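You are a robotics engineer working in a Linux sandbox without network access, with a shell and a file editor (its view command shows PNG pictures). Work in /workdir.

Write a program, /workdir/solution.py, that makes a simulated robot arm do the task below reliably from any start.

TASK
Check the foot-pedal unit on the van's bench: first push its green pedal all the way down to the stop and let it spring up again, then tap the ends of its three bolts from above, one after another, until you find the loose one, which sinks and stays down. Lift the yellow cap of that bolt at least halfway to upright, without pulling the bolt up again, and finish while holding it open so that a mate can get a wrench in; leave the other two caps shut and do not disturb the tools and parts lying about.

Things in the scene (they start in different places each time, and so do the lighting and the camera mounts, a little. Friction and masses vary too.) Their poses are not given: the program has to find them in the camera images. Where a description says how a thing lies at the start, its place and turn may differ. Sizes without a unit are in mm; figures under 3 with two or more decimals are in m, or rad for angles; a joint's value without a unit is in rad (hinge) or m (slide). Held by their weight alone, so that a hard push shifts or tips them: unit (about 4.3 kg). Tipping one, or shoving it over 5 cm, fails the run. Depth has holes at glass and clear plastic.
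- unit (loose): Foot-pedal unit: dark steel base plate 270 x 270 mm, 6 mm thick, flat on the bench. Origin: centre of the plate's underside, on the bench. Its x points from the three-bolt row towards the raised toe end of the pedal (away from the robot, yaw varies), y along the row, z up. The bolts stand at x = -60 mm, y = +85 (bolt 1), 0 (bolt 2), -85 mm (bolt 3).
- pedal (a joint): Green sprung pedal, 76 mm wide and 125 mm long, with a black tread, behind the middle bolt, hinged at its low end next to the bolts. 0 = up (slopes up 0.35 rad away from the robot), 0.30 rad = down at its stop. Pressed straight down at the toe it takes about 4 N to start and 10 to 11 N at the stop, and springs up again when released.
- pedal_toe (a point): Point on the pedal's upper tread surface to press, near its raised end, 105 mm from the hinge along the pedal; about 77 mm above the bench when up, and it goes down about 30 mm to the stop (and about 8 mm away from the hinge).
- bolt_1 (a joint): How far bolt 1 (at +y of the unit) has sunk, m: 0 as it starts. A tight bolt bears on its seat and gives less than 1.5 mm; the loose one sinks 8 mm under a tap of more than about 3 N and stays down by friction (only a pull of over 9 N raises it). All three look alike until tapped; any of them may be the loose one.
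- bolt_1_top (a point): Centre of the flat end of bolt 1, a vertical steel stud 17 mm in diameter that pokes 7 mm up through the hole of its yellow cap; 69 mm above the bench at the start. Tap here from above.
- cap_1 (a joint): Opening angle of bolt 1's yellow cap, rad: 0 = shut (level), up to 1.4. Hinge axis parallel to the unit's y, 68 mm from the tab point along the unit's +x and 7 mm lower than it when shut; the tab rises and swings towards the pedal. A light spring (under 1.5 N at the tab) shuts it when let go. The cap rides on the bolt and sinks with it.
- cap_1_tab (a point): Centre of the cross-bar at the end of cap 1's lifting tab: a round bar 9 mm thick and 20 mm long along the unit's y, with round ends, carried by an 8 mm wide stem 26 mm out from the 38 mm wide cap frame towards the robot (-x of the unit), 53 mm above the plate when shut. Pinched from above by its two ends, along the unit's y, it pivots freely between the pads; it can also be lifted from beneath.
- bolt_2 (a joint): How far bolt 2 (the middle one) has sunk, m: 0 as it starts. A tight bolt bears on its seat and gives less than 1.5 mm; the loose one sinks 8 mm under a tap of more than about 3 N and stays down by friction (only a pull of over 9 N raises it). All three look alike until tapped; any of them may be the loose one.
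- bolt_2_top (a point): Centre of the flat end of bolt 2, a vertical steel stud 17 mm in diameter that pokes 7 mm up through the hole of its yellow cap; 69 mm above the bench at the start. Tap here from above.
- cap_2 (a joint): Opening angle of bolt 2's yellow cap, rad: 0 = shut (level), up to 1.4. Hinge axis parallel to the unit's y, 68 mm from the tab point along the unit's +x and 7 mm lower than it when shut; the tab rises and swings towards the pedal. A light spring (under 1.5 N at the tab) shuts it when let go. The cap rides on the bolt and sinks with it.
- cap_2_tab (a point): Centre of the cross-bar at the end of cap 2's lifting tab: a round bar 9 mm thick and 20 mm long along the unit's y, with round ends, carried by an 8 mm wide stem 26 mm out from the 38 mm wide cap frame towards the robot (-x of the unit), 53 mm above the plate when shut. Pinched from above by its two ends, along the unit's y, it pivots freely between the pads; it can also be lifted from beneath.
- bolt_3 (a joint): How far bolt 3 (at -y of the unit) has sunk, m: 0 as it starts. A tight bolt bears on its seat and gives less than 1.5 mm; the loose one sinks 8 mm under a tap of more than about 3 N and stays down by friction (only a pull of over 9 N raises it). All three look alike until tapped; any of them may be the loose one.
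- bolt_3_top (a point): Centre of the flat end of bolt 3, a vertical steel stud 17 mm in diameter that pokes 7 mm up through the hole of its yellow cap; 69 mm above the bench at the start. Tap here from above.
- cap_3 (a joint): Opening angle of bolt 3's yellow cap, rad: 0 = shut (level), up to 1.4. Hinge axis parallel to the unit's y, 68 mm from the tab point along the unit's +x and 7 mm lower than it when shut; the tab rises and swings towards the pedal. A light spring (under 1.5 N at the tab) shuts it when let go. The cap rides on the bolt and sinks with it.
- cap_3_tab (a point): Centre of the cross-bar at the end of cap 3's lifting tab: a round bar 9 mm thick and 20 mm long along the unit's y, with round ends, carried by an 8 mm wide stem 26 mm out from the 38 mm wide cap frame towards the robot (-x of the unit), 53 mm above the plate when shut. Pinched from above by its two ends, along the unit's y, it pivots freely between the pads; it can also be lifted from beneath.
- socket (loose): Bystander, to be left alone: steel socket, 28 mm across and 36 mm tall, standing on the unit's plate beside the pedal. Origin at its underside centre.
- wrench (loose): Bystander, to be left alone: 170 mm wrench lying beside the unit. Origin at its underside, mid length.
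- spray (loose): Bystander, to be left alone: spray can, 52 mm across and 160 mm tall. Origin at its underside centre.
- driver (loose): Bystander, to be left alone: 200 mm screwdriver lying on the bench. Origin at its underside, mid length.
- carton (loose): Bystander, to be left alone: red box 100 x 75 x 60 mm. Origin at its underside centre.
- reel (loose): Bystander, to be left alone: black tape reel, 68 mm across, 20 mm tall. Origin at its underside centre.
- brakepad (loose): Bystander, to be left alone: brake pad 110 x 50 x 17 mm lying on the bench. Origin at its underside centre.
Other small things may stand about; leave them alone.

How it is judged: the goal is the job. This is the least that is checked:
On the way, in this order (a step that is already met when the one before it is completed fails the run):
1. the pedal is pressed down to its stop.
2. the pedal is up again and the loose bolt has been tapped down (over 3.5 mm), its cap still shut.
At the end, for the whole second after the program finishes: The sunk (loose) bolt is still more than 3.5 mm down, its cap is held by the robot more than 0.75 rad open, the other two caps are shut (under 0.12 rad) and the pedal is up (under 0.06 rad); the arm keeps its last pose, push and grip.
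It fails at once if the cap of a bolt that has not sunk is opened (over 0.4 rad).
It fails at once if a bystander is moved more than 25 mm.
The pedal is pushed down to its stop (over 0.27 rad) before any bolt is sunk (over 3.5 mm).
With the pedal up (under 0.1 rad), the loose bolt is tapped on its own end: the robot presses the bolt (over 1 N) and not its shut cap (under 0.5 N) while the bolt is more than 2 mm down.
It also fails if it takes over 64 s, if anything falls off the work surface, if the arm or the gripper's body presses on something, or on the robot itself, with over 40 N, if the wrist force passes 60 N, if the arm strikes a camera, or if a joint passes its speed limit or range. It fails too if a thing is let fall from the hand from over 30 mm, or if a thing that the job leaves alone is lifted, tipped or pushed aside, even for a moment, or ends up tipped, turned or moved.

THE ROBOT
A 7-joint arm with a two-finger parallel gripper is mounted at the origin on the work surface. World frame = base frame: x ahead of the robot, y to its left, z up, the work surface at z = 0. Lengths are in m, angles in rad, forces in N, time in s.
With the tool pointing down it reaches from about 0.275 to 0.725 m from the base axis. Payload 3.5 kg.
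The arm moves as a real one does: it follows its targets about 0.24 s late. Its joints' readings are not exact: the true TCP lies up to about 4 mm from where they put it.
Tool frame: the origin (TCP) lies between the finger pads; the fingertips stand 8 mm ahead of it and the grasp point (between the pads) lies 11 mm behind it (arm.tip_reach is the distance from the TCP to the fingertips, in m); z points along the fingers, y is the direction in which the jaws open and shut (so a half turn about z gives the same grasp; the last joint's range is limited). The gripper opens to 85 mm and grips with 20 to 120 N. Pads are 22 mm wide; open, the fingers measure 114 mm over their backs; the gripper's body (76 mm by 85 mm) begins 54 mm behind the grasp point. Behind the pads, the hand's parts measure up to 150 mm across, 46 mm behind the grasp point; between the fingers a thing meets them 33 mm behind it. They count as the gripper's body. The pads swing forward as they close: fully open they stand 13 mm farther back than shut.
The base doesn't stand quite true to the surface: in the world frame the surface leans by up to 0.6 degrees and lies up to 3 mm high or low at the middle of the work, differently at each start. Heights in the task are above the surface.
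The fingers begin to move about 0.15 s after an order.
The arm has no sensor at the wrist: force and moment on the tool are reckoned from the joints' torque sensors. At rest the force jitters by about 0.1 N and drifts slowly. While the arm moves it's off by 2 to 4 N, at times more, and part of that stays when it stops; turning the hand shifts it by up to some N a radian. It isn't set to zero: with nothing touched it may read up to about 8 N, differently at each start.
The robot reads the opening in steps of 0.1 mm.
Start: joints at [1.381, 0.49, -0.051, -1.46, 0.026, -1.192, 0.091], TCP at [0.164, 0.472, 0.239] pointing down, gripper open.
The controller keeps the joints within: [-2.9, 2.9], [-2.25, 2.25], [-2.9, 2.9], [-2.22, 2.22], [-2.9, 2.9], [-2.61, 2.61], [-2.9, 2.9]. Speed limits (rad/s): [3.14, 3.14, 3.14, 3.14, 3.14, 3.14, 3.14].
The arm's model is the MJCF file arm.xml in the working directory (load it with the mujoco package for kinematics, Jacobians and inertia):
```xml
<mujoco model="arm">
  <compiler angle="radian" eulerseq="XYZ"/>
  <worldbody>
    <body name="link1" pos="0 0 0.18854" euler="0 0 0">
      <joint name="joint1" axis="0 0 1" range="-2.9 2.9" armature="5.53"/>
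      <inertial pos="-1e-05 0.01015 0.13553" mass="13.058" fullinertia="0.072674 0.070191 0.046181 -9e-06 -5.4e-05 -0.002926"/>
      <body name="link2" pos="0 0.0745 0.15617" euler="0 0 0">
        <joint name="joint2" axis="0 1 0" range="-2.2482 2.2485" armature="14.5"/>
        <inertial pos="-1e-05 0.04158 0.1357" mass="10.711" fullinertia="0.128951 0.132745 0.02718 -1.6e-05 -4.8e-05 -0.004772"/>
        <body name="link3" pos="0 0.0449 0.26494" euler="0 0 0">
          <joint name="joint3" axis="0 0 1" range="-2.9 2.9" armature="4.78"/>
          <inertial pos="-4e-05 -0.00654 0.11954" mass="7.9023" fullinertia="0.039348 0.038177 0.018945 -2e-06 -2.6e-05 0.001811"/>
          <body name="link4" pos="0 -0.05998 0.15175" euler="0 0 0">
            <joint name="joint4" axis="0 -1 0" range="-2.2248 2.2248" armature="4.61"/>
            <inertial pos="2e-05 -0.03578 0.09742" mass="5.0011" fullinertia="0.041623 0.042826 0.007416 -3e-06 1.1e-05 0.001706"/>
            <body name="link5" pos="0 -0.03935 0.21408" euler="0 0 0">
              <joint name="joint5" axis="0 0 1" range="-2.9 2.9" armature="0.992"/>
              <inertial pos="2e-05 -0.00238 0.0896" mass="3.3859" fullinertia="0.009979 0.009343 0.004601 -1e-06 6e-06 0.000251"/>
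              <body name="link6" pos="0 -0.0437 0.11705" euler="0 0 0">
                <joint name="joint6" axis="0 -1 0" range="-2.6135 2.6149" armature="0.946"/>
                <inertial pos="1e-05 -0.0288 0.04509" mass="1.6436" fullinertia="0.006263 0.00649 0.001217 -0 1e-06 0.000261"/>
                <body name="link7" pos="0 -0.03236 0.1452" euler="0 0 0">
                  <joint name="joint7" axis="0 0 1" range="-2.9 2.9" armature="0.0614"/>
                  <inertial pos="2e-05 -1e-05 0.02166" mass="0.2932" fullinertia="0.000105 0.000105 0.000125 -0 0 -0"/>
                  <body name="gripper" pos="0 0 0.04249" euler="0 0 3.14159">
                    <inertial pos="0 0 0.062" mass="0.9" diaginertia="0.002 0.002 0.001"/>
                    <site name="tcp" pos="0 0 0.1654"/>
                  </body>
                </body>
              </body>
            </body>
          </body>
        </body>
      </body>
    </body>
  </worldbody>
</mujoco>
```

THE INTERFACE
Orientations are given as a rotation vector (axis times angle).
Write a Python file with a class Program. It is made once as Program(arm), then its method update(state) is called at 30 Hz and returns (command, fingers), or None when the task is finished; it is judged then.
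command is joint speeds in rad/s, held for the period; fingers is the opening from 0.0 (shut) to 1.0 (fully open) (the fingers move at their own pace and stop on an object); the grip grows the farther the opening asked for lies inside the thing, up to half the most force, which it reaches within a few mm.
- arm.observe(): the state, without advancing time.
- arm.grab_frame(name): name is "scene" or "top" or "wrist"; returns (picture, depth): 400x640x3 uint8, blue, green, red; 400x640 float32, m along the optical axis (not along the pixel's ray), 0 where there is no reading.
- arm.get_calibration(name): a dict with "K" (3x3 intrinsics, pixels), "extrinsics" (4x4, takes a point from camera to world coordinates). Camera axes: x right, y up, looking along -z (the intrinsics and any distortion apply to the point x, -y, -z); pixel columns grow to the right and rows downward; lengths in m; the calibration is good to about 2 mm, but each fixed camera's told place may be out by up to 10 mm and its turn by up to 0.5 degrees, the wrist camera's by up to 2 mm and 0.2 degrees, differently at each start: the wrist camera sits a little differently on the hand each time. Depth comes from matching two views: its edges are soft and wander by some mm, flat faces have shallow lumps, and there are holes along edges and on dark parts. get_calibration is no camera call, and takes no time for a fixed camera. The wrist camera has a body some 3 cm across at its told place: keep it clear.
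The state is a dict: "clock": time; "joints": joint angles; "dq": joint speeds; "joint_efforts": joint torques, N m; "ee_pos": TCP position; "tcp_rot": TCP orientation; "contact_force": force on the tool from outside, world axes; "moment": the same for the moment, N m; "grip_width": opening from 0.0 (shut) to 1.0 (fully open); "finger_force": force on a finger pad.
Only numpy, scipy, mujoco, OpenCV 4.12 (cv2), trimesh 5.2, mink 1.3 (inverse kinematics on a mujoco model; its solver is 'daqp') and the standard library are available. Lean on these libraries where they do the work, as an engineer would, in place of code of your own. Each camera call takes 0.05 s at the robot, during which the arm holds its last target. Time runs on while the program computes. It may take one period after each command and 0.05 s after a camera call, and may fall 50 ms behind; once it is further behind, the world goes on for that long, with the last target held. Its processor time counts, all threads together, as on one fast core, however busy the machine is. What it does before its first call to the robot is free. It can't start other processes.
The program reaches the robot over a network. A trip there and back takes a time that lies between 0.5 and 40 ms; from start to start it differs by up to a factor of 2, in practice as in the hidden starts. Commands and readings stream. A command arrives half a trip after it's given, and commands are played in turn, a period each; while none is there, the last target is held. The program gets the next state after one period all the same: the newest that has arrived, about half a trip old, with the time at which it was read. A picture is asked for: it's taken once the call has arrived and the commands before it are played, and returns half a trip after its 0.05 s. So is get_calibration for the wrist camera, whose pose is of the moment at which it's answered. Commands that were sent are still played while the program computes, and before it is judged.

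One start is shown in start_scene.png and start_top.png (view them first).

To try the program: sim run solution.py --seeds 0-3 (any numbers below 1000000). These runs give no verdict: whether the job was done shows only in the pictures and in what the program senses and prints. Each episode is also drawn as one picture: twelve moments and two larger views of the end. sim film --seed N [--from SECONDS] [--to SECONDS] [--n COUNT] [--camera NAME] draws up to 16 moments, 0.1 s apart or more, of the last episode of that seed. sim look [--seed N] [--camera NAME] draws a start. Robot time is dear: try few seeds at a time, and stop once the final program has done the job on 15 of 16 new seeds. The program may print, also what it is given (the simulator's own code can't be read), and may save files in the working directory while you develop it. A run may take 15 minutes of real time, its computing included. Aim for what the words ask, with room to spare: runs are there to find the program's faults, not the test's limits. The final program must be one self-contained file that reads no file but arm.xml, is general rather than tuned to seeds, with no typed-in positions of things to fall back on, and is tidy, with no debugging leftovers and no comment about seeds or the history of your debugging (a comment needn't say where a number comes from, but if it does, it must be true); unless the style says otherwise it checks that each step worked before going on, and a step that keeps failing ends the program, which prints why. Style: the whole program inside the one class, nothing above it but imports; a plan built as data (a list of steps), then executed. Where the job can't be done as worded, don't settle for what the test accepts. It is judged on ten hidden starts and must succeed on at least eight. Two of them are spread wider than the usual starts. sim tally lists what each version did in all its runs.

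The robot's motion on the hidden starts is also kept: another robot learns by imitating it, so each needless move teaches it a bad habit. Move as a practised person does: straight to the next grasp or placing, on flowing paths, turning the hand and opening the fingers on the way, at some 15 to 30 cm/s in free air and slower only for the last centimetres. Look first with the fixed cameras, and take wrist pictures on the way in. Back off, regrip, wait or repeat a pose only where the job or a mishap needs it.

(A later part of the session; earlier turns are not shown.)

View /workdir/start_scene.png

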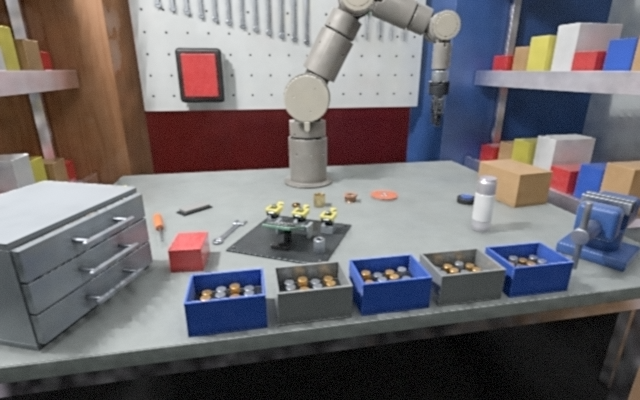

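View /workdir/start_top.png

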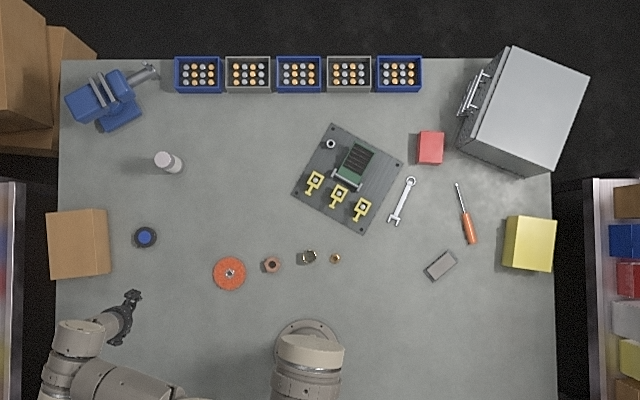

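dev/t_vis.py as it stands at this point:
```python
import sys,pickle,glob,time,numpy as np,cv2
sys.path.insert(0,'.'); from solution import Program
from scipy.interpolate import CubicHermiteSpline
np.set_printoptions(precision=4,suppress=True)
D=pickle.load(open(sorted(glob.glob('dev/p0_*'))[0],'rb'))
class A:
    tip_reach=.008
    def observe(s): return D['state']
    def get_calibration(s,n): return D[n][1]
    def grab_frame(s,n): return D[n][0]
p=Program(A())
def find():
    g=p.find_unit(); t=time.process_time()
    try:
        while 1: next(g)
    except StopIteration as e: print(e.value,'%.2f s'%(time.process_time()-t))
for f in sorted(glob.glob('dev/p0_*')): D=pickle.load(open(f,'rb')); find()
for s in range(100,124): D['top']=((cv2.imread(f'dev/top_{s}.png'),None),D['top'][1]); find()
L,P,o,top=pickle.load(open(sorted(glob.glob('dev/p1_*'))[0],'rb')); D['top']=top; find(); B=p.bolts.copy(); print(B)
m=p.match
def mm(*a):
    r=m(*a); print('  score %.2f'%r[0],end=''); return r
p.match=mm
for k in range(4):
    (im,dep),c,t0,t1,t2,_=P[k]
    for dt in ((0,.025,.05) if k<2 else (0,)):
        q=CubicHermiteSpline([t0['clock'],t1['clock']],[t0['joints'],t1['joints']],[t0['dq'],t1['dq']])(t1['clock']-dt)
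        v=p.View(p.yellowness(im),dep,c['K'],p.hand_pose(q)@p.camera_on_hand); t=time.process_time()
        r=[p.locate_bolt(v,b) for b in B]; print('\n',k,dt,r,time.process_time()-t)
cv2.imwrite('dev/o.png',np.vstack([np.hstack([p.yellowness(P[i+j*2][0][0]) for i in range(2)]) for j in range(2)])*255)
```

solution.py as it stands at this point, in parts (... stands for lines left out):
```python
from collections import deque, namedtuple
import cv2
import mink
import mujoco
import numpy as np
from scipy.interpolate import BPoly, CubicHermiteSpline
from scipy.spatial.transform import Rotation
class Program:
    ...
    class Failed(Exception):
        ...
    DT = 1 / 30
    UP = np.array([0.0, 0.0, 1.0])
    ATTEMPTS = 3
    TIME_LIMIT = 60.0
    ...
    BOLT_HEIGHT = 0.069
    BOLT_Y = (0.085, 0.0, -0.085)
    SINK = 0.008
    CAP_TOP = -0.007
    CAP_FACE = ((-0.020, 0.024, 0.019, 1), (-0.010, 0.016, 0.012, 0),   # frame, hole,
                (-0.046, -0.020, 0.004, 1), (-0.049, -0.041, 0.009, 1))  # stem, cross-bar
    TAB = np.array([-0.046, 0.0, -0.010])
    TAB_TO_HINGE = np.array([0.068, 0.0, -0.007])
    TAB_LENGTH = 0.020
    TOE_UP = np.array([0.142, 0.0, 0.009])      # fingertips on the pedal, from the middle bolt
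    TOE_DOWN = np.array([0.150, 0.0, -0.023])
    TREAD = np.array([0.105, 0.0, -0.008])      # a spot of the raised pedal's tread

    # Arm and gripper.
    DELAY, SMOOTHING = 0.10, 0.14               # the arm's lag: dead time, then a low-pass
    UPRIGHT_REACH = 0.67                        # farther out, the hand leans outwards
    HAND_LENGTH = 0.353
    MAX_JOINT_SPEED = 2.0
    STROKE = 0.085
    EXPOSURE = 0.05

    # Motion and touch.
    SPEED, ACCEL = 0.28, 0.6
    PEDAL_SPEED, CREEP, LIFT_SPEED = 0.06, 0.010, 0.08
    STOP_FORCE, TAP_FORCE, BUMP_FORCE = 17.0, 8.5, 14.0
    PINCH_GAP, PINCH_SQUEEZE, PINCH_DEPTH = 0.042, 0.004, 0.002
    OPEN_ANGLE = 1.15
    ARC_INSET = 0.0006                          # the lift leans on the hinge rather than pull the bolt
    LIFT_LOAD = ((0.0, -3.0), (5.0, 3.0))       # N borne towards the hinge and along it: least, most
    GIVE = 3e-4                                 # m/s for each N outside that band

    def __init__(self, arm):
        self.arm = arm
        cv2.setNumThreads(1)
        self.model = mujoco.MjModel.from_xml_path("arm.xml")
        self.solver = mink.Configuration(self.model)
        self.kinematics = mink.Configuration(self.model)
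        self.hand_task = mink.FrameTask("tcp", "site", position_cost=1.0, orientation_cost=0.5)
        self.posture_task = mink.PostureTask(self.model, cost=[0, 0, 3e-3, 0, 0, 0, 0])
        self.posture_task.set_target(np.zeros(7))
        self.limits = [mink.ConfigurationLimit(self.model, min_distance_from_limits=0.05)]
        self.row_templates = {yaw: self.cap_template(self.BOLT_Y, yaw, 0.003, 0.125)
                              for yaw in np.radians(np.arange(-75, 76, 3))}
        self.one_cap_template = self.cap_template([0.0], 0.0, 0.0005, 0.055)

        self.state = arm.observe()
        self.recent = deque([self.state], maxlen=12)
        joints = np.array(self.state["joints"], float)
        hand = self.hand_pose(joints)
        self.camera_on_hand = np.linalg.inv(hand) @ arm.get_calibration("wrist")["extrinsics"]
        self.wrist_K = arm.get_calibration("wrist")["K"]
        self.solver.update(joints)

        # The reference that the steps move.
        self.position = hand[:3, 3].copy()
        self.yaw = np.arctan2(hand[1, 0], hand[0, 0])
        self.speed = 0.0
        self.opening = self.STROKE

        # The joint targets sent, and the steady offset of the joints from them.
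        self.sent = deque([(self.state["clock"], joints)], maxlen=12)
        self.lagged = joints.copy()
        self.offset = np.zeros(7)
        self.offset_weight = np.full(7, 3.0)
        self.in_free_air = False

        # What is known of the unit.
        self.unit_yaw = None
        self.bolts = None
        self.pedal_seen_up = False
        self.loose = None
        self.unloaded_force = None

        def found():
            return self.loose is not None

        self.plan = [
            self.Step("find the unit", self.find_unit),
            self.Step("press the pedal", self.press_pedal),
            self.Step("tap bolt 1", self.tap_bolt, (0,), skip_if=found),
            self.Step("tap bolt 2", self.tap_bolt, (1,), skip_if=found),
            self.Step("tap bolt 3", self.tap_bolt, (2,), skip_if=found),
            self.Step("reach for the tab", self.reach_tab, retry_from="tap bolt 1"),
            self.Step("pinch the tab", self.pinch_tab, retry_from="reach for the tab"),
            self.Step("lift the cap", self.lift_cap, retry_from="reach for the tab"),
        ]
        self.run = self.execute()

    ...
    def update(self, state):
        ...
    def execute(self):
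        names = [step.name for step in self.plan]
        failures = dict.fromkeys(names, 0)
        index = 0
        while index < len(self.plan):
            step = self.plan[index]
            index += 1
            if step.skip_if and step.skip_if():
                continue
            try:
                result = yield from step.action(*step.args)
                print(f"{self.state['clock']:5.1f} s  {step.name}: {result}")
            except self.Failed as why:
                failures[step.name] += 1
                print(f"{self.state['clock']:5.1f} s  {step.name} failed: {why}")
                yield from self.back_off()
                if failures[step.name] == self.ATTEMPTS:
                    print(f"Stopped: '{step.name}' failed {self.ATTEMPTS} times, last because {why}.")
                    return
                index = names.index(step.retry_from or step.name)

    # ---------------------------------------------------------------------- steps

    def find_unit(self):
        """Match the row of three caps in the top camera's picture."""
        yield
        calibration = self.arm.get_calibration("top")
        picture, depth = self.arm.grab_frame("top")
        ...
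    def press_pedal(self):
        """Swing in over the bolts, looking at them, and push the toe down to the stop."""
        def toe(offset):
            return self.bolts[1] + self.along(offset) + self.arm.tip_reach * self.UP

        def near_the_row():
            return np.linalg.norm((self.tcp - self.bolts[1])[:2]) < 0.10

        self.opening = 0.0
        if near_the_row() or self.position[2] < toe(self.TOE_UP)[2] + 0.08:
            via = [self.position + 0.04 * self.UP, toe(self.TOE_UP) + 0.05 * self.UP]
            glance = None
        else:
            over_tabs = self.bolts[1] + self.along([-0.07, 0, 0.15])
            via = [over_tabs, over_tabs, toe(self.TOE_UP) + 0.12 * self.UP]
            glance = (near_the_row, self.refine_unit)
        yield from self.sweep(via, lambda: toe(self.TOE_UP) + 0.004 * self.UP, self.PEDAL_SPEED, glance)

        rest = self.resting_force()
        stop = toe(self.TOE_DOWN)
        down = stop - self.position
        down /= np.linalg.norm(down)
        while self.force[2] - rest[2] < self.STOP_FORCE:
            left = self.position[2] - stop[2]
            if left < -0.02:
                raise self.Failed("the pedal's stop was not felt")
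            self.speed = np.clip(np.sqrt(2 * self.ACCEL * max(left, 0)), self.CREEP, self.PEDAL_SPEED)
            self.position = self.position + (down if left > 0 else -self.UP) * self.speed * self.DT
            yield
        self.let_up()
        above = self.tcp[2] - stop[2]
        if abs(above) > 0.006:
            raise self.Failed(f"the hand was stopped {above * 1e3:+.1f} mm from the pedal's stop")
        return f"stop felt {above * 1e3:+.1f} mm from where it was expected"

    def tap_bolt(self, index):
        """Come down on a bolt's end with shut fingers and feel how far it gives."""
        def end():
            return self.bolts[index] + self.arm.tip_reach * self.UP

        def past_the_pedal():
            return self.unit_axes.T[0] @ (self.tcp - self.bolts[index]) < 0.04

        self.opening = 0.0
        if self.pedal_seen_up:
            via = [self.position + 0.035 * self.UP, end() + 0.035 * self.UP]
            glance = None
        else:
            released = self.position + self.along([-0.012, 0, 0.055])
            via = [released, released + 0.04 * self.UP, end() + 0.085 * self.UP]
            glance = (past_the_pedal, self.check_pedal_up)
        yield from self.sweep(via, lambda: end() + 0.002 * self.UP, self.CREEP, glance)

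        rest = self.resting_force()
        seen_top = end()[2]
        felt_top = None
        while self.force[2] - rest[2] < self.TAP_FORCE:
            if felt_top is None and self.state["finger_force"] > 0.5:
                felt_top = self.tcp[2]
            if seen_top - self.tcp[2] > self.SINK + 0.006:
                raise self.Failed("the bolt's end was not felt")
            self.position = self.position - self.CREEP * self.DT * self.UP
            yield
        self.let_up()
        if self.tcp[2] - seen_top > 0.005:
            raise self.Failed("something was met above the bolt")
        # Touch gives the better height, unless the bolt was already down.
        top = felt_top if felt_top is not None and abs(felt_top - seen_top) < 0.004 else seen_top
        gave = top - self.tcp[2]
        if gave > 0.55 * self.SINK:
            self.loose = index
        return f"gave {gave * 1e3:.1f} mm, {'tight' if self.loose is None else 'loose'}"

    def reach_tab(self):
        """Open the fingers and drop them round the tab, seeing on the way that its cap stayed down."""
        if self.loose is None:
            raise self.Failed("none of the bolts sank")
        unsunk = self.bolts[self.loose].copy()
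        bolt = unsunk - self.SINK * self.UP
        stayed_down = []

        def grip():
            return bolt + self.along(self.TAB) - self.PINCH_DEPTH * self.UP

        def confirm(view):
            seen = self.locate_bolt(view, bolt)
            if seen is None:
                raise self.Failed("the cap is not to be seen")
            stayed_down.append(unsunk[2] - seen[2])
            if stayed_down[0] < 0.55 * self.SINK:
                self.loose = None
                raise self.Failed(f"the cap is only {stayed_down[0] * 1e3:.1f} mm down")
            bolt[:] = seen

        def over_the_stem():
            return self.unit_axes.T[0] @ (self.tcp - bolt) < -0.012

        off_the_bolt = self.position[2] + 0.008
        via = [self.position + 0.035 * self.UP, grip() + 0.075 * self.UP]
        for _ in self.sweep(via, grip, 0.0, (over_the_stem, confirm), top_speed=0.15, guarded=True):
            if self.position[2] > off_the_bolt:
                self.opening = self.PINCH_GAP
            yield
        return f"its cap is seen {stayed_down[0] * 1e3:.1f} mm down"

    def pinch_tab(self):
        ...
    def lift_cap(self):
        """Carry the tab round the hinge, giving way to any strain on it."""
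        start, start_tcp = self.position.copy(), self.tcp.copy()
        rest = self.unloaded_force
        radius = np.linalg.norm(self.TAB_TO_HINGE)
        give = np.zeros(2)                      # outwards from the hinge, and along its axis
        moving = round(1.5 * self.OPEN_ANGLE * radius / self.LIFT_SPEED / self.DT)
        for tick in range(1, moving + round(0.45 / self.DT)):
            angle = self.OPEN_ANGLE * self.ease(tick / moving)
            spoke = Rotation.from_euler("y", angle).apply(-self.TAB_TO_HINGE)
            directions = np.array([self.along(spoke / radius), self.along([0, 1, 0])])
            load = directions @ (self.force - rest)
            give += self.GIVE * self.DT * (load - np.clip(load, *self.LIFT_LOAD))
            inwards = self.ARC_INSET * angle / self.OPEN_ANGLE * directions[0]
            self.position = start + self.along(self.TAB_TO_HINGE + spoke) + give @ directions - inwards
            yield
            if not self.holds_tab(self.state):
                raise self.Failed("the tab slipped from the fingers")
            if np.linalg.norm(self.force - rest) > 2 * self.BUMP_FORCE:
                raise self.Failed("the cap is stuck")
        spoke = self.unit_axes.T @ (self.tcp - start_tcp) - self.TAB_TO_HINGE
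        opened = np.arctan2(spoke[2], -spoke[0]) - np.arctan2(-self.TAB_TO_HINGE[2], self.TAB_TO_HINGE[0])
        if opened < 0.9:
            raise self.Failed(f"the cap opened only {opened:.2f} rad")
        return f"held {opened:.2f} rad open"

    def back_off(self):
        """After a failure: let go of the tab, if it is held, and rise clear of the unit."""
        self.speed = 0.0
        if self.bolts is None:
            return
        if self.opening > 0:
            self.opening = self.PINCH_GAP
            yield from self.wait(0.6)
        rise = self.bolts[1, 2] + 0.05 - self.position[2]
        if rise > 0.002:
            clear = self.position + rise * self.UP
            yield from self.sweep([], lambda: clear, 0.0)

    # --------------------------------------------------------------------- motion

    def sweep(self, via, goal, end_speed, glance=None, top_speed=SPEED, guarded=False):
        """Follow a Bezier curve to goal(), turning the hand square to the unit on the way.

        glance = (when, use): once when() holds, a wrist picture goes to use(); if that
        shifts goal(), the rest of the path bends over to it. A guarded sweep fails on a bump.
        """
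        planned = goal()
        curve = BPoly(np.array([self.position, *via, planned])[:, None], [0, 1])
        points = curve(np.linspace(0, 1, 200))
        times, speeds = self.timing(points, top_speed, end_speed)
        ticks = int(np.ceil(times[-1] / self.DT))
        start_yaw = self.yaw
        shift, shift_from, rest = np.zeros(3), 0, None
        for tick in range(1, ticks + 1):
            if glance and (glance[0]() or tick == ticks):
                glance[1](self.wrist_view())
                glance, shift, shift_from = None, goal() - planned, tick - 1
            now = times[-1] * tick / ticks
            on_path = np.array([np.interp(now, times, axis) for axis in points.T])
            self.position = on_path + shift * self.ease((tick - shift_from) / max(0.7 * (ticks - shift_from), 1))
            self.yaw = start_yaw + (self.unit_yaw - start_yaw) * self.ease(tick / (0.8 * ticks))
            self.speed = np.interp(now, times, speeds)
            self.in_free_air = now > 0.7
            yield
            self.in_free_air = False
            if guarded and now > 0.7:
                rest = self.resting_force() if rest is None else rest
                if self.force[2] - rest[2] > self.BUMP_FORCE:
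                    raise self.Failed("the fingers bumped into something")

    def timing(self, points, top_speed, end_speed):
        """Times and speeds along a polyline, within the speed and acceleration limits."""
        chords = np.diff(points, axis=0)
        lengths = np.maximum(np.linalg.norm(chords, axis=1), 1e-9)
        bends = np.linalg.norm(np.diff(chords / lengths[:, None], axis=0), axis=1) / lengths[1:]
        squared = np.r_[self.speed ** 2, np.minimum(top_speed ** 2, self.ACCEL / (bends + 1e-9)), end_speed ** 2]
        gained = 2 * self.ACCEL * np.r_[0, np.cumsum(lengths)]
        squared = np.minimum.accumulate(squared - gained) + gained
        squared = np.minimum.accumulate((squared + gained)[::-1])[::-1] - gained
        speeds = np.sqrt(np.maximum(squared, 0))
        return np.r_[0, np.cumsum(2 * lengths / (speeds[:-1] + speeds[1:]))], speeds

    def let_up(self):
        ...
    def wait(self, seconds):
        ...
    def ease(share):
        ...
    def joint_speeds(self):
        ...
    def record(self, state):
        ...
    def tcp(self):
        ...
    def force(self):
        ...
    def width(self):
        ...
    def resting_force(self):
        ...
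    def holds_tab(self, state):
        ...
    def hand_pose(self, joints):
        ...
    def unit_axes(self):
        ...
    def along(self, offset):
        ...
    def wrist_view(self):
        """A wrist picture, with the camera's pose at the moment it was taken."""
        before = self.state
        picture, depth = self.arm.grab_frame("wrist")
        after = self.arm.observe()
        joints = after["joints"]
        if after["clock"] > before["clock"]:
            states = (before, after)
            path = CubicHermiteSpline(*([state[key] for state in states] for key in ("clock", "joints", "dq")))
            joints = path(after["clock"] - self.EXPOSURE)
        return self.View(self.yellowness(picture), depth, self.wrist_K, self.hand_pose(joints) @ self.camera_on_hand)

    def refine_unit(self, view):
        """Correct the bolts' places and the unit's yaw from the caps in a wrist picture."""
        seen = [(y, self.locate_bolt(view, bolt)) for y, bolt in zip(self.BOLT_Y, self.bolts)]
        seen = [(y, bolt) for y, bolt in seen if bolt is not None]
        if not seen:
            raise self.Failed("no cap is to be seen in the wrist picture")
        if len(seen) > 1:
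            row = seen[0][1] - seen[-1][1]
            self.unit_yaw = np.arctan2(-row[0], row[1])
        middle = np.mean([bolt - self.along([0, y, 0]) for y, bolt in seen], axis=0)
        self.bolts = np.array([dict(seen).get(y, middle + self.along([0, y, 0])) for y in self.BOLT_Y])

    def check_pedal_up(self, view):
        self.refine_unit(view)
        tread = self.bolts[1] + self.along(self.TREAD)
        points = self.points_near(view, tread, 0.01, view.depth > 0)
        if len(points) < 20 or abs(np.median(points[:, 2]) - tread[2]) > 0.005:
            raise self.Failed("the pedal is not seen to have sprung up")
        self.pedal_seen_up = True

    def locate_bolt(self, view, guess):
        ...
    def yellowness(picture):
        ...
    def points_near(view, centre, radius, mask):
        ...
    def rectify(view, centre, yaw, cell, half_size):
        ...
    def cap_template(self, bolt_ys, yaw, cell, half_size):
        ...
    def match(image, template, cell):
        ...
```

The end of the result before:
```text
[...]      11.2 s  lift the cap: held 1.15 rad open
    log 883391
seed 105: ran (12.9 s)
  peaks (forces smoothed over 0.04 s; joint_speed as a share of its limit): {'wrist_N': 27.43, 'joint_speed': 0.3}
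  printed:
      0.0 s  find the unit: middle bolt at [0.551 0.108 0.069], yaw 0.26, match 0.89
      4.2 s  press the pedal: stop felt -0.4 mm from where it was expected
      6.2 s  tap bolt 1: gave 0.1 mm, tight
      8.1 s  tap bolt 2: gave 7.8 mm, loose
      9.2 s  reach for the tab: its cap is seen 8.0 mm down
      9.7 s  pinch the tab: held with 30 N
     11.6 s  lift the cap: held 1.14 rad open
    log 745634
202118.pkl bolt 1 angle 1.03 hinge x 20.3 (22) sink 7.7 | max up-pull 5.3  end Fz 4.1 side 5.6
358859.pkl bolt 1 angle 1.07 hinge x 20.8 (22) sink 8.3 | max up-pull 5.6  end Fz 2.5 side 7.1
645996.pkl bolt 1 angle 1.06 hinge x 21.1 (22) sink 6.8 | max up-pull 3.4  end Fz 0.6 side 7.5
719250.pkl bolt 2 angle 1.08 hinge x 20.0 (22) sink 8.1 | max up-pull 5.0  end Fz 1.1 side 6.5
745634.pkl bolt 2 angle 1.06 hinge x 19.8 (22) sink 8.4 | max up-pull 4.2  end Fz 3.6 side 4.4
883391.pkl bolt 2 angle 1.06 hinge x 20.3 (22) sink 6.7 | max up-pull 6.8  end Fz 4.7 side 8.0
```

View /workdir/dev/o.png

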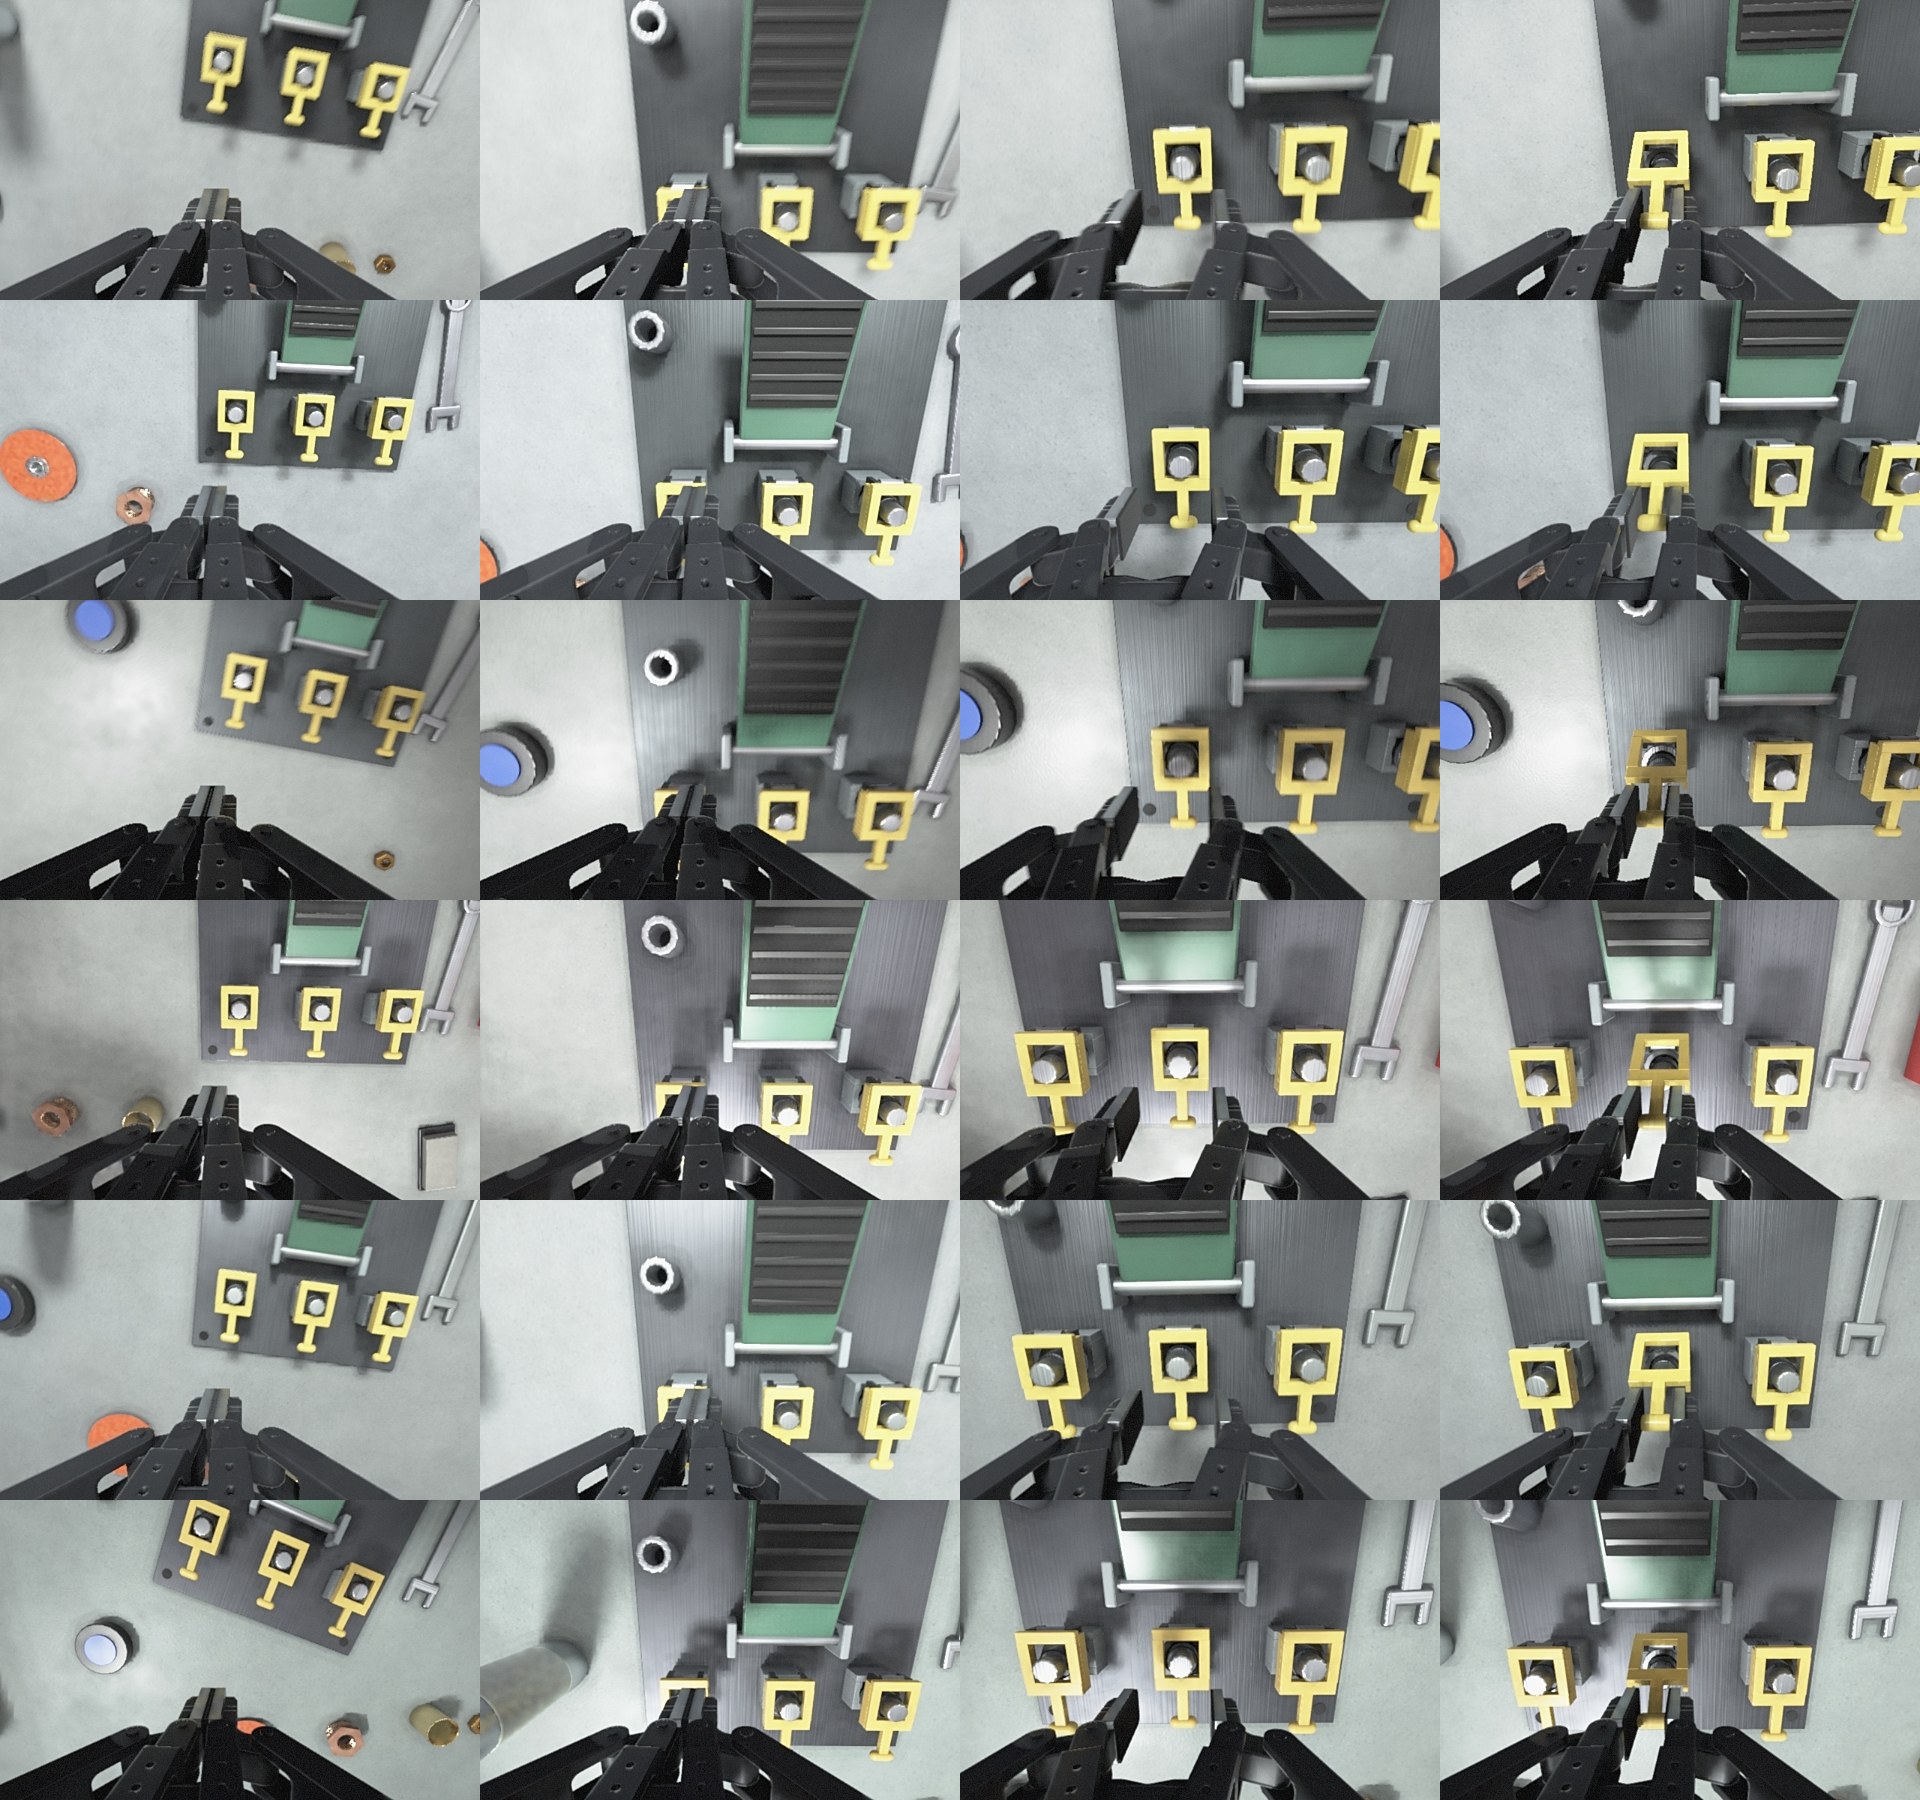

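```bash
cd /workdir && cat > dev/t_marg.py <<'E'
import sys,pickle,glob,numpy as np,cv2
sys.path.insert(0,'.'); from solution import Program
np.set_printoptions(precision=1,suppress=True,linewidth=200)
D=pickle.load(open(sorted(glob.glob('dev/p0_*'))[0],'rb'))
class A:
    tip_reach=.008
    def observe(s): return D['state']
    def get_calibration(s,n): return D[n][1]
p=Program(A()); m=p.match; sc=[0]
def mm(*a):
    r=m(*a); sc[0]=r[0]; return r
p.match=mm
for f in sorted(glob.glob('dev/r_*.pkl')):
    L,P,loose=pickle.load(open(f,'rb')); p.unit_yaw=L[-1]['yaw']; B=L[-1]['bolts']; print(f,loose)
    for (im,dep),K,E,t in P[:3]:
        v=p.View(p.yellowness(im),dep,K,E); o=''
        for b in B:
            sc[0]=0; r=p.locate_bolt(v,b); o+='  %.2f %-18s'%(sc[0],'-' if r is None else (r-b)@p.unit_axes*1e3)
        print(o)
    (im,dep),K,E,t=P[1]; v=p.View(0,dep,K,E); tr=B[1]+p.along(p.TREAD); Q=p.points_near(v,tr,.01,dep>0); print('  tread',len(Q),'%.1f'%((np.median(Q[:,2])-tr[2])*1e3))
    Q=p.points_near(v,B[0]+[0,0,.05],.3,dep>0); Q=(Q-B[0])@p.unit_axes; Q=Q[Q[:,1]>.06]
    if len(Q)>50: print('  tall thing',np.median(Q,0)*1e3,np.percentile(Q[:,1],2)*1e3)
    U=(np.array([l['ee_pos'] for l in L])-B[1])@p.unit_axes*1e3; ff=np.array([l['finger_force'] for l in L]); on=np.nonzero((ff[1:]>.3)&(ff[:-1]<=.3))[0]+1
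    print('  contacts',U[on].round(1).tolist())
E
python dev/t_marg.py; for s in $(seq 200 247); do f=$(sim look --seed $s --camera top | sed 's/picture: //'); cp $f dev/top_$s.png; done; python - <<'E'
import cv2,numpy as np
I=[cv2.imread(f'dev/top_{s}.png')[90:260,140:380] for s in range(200,248)]
cv2.imwrite('dev/o.png',np.vstack([np.hstack(I[i*8:i*8+8]) for i in range(6)]))
E
```

View /workdir/dev/o.png

```text
dev/r_202118.pkl 0
  0.83 [ 0.5 -2.5 -0.2]    0.83 [ 2.5 -1.5  0.6]    0.81 [ 5.5 -3.   0.6]  
  0.44 -                   0.72 [0. 0. 0.]          0.76 [ 0.  0. -0.]     
  0.91 [-3.5 -1.5 -7.8]    0.86 [-0.5 -0.5  0.7]    0.56 -                 
  tread 1165 2.7
  contacts [[143.9, 4.4, 18.1], [-0.1, 87.0, 8.4], [-49.6, 85.0, -19.4]]
dev/r_358859.pkl 0
  0.93 [-1.   0.  -0.1]    0.92 [-0.5  0.5  0.3]    0.88 [ 0.5 -0.   0.4]  
  0.46 -                   0.80 [0. 0. 0.]          0.84 [ 0.  0. -0.]     
  0.94 [-1.   0.  -7.9]    0.92 [0. 1. 0.]          0.62 -                 
  tread 1189 1.3
  contacts [[141.5, 3.2, 17.6], [1.6, 85.7, 10.2], [-46.7, 85.8, -20.2]]
dev/r_645996.pkl 0
  0.88 [ 1.  -2.  -0.2]    0.90 [ 1.5 -1.   0.2]    0.91 [ 2.5 -2.   0.5]  
  0.38 -                   0.76 [ 0.  0. -0.]       0.84 [0. 0. 0.]        
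  0.96 [-2.  -0.5 -7.4]    0.94 [-1.  -0.   0.6]    0.62 -                 
  tread 1126 1.7
  contacts [[142.9, 1.0, 17.5], [0.6, 86.4, 8.7], [-48.3, 85.5, -19.9]]
dev/r_719250.pkl 1
  0.94 [-1.5 -0.5  0.2]    0.92 [-1.   0.5  0.6]    0.86 [0.  0.  0.6]     
  0.46 -                   0.80 [0. 0. 0.]          0.83 [0. 0. 0.]        
  0.89 [-2.5  0.  -1. ]    0.96 [-1.5  0.5 -8.3]    0.91 [-1.   0.5 -0.3]  
  tread 1205 1.5
  contacts [[141.6, 3.2, 15.1], [0.6, 85.9, 7.7], [0.7, 3.0, 7.5], [-47.4, 1.2, -20.9]]
dev/r_745634.pkl 1
  0.90 [-1.5 -0.5 -0.2]    0.89 [ 0.   0.  -0.1]    0.84 [ 2.  -0.5  0. ]  
  0.44 -                   0.76 [0. 0. 0.]          0.79 [ 0.  0. -0.]     
  0.89 [-4.   0.5 -0.5]    0.94 [-2.5  1.  -8. ]    0.89 [-0.5  0.5  0.1]  
  tread 1169 1.2
  contacts [[143.7, 5.6, 15.9], [0.9, 86.5, 7.9], [0.1, 2.6, 8.1], [-48.4, 2.2, -20.3]]
dev/r_883391.pkl 1
  0.95 [-2.   0.5  0.6]    0.96 [-1.5  1.   0.3]    0.93 [-1.   1.5  0.4]  
  0.51 -                   0.85 [0. 0. 0.]          0.85 [ 0.  0. -0.]     
  0.93 [-1.5  0.  -0.2]    0.98 [-1.   0.  -8.1]    0.92 [-0.5  1.  -0.1]  
  tread 1177 1.4
  tall thing [ 21.  105.8  38. ] 103.05873727053364
  contacts [[140.7, 3.1, 16.5], [-0.1, 85.6, 8.5], [-0.1, 1.5, 8.4], [-47.6, 0.1, -20.5]]
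```

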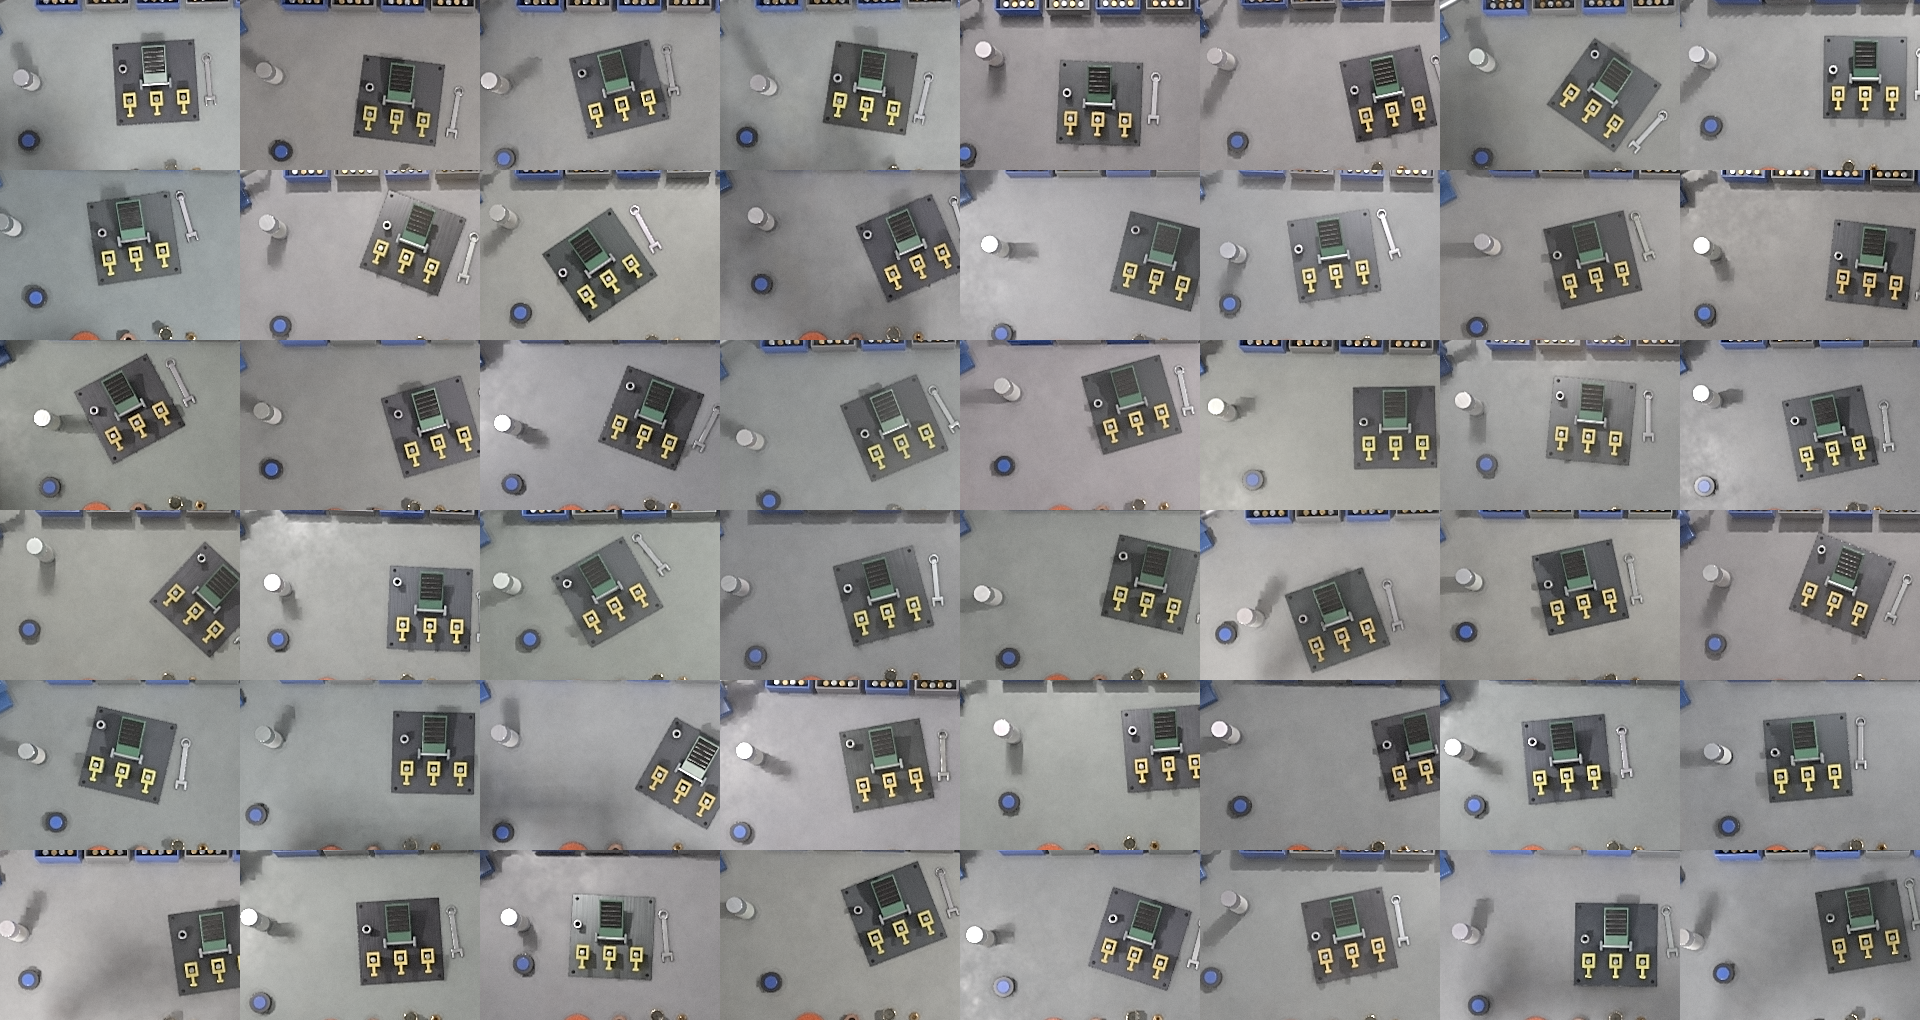

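```bash
cd /workdir && python - <<'E'
s=open('solution.py').read()
def rep(a,b):
    global s
    assert s.count(a)==1,(s.count(a),a); s=s.replace(a,b)
def between(a,b,new):
    global s
    i=s.index(a); j=s.index(b,i); s=s[:i]+new+s[j:]
rep("TREAD = np.array([0.105, 0.0, -0.008]) ","TREAD = np.array([0.125, 0.0, 0.0])    ")
rep("    EXPOSURE = 0.05\n","    PICTURE_AGE = 0.055                         # of a wrist picture when it arrives\n")
rep("self.EXPOSURE","self.PICTURE_AGE")
rep("STOP_FORCE, TAP_FORCE, BUMP_FORCE = 17.0, 8.5, 14.0","STOP_FORCE, TAP_FORCE, STUCK_FORCE = 17.0, 8.5, 28.0")
rep("2 * self.BUMP_FORCE","self.STUCK_FORCE")
rep("        self.pedal_seen_up = False\n","        self.seen_closely = False\n        self.pedal_seen_up = False\n")
rep("""                yield from self.back_off()
                if failures[step.name] == self.ATTEMPTS:
                    print(f"Stopped: '{step.name}' failed {self.ATTEMPTS} times, last because {why}.")
                    return
""","""                yield from self.back_off()
                if failures[step.name] == self.ATTEMPTS:
                    print(f"Stopped: '{step.name}' failed {self.ATTEMPTS} times, last because {why}.")
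                    return
""")
between("        if near_the_row() or","        yield from self.sweep(via, lambda: toe","""        via, glance = [toe(self.TOE_UP) + 0.12 * self.UP], None
        if not self.seen_closely:
            over_tabs = self.bolts[1] + self.along([-0.07, 0, 0.15])
            via, glance = [over_tabs, over_tabs, *via], (near_the_row, self.refine_unit)
""")
rep("self.bolts[index]) < 0.04","self.bolts[index]) < 0.06")
rep("""            via = [self.position + 0.035 * self.UP, end() + 0.035 * self.UP]
""","""            via = [self.position + 0.03 * self.UP, end() + 0.045 * self.UP, end() + 0.02 * self.UP]
""")
rep("""        off_the_bolt = self.position[2] + 0.008
""","")
rep("""top_speed=0.15, guarded=True):
            if self.position[2] > off_the_bolt:
""","""top_speed=0.15):
            if self.position[2] - self.arm.tip_reach > unsunk[2]:       # clear of the bolt
""")
between("    def back_off","    # ---------------------------------------------------------------------"+" motion",'''    def back_off(self):
        """After a failure: let go of the tab, rise to where the whole row shows, and look again."""
        self.speed = 0.0
        if self.bolts is None:
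            return
        if self.opening > 0:
            self.opening = self.PINCH_GAP
            yield from self.wait(0.6)
        lookout = self.bolts[1] + self.along([-0.04, 0, 0.14])
        straight_up = np.r_[self.position[:2], lookout[2]]
        yield from self.sweep([straight_up], lambda: lookout, 0.0)
        yield from self.wait(0.3)
        try:
            self.refine_unit(self.wrist_view())
        except self.Failed as why:
            print(f"{self.state['clock']:5.1f} s  looking again failed: {why}")

''')
rep(", top_speed=SPEED, guarded=False)",", top_speed=SPEED)")
rep(" A guarded sweep fails on a bump.","")
rep("shift, shift_from, rest = np.zeros(3), 0, None","shift, shift_from = np.zeros(3), 0")
between("            if guarded and","\n    def timing","")
between("        if not seen:","        tread = self","""        if len(seen) < 2:
            raise self.Failed("fewer than two caps show in the wrist picture")
        row = seen[0][1] - seen[-1][1]
        self.unit_yaw = np.arctan2(-row[0], row[1])
        middle = np.mean([bolt - self.along([0, y, 0]) for y, bolt in seen], axis=0)
        self.bolts = np.array([dict(seen).get(y, middle + self.along([0, y, 0])) for y in self.BOLT_Y])
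        heights = self.bolts[:, 2]
        heights[heights < heights.max() - 0.4 * self.SINK] = heights.max()      # as before any sank
        self.seen_closely = True

    def check_pedal_up(self, view):
        \"\"\"Fail unless the tread is back at its raised height.\"\"\"
""")
rep("abs(np.median(points[:, 2]) - tread[2]) > 0.005","np.median(points[:, 2]) < tread[2] - 0.005")
rep("""        if self.opening > 0:
            self.opening = self.PINCH_GAP
""","""        if 0 < self.opening < self.PINCH_GAP:
            self.opening = self.PINCH_GAP
""")
open('solution.py','w').write(s)
E
sed -i 's/range(100,124)/range(200,248)/' dev/t_vis.py; python dev/t_vis.py 2>&1 | grep match | awk '{print $(NF-2)}' | sort | head -3; python dev/t_marg.py | grep tread
cat > dev/fault.py <<'E'


Base2 = Program
class Program(Base2):
    """dev only: make each check fail once"""
    done=set()
    def once(s,k):
        if k not in s.done: s.done.add(k); raise s.Failed('injected '+k)
    def refine_unit(s,v): s.once('first look'); super().refine_unit(v)
    def check_pedal_up(s,v): s.once('pedal up'); super().check_pedal_up(v)
    def tap_bolt(s,i):
        r=yield from super().tap_bolt(i)
        if s.loose is not None and 'missed' not in s.done: s.done.add('missed'); s.loose=None; r+=' (injected: missed)'
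        return r
    def lift_cap(s):
        g=super().lift_cap()
        for i in range(35): yield next(g)
        s.once('lift')
        return (yield from g)
E
rm dev/r_*; cat solution.py dev/tail.py dev/fault.py > dev/faulty.py; sim run dev/faulty.py --seeds 1; python dev/judge.py dev/r_*.pkl
```

```text
0.84
0.84
0.86
  tread 1453 1.3
  tread 1464 -0.4
  tread 1398 0.6
  tread 1502 -0.0
  tread 1426 -0.3
  tread 1398 -0.1
seed 1: ran (10.22 s)
  peaks (forces smoothed over 0.04 s; joint_speed as a share of its limit): {'wrist_N': 21.48, 'joint_speed': 0.28}
  printed:
      0.0 s  find the unit: middle bolt at [0.518 0.063 0.069], yaw -0.21, match 0.86
      2.2 s  press the pedal failed: injected first look
      5.4 s  press the pedal: stop felt -0.6 mm from where it was expected
      6.4 s  tap bolt 1 failed: injected pedal up
      7.8 s  tap bolt 1 failed: the pedal is not seen to have sprung up
      8.3 s  tap bolt 1 failed: the pedal is not seen to have sprung up
    Stopped: 'tap bolt 1' failed 3 times, last because the pedal is not seen to have sprung up.
    log 652411
seed 1 drawn, picture: /workdir/pics/film_19_1.png
1 run
Traceback (most recent call last):
  File "/workdir/dev/judge.py", line 9, in <module>
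    Q=(Pr.points_near(v,b+A@[.015,0,0],.03,mk)-b)@A; Q=Q[Q[:,2]<.008]
       ~~~~~~~~~~~~~~^^^^^^^^^^^^^^^^^^^^^^^^^
  File "/workdir/solution.py", line 514, in points_near
    away = points - centre
           ~~~~~~~^~~~~~~~
ValueError: operands could not be broadcast together with shapes (7260,3) (1,3,3)
```

```bash
cd /workdir && python - <<'E'
s=open('solution.py').read()
def rep(a,b):
    global s
    assert s.count(a)==1,(s.count(a),a); s=s.replace(a,b)
rep("TREAD = np.array([0.125, 0.0, 0.0])    ","TREAD = np.array([0.115, 0.0, -0.0035])")
rep("[-0.04, 0, 0.14]","[-0.005, 0, 0.14]")
rep("""        if self.pedal_seen_up:
""","""        if past_the_pedal():
""")
rep("""            glance = None
        else:
            released""","""        else:
            released""")
rep("""            glance = (past_the_pedal, self.check_pedal_up)
""","""        glance = None if self.pedal_seen_up else (past_the_pedal, self.check_pedal_up)
""")
rep("where the whole row shows","where the row and the pedal show")
open('solution.py','w').write(s)
E
rm dev/r_*; cat solution.py dev/tail.py dev/fault.py > dev/faulty.py; sim run dev/faulty.py --seeds 1; python dev/judge.py dev/r_*.pkl
```

```text
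seed 1: ran (27.61 s)
  peaks (forces smoothed over 0.04 s; joint_speed as a share of its limit): {'wrist_N': 24.15, 'joint_speed': 0.26}
  printed:
      0.0 s  find the unit: middle bolt at [0.518 0.063 0.069], yaw -0.21, match 0.86
      2.2 s  press the pedal failed: injected first look
      5.3 s  press the pedal: stop felt -0.6 mm from where it was expected
      6.3 s  tap bolt 1 failed: injected pedal up
      9.4 s  tap bolt 1: gave 0.4 mm, tight
     11.4 s  tap bolt 2: gave 7.6 mm, loose (injected: missed)
     12.7 s  tap bolt 3: gave 0.2 mm, tight
     12.7 s  reach for the tab failed: none of the bolts sank
     15.8 s  tap bolt 1: gave -1.0 mm, tight
     17.7 s  tap bolt 2: gave 7.0 mm, loose
     18.8 s  reach for the tab: its cap is seen 7.8 mm down
     19.2 s  pinch the tab: held with 30 N
     20.4 s  lift the cap failed: injected lift
     23.9 s  reach for the tab: its cap is seen 7.4 mm down
     24.4 s  pinch the tab: held with 30 N
     26.3 s  lift the cap: held 1.14 rad open
    log 652411
seed 1 drawn, picture: /workdir/pics/film_20_1.png
1 run
652411.pkl bolt 2 angle 1.08 hinge x 21.7 (22) sink 7.5 | max up-pull 3.7  end Fz 2.7 side 4.7
```

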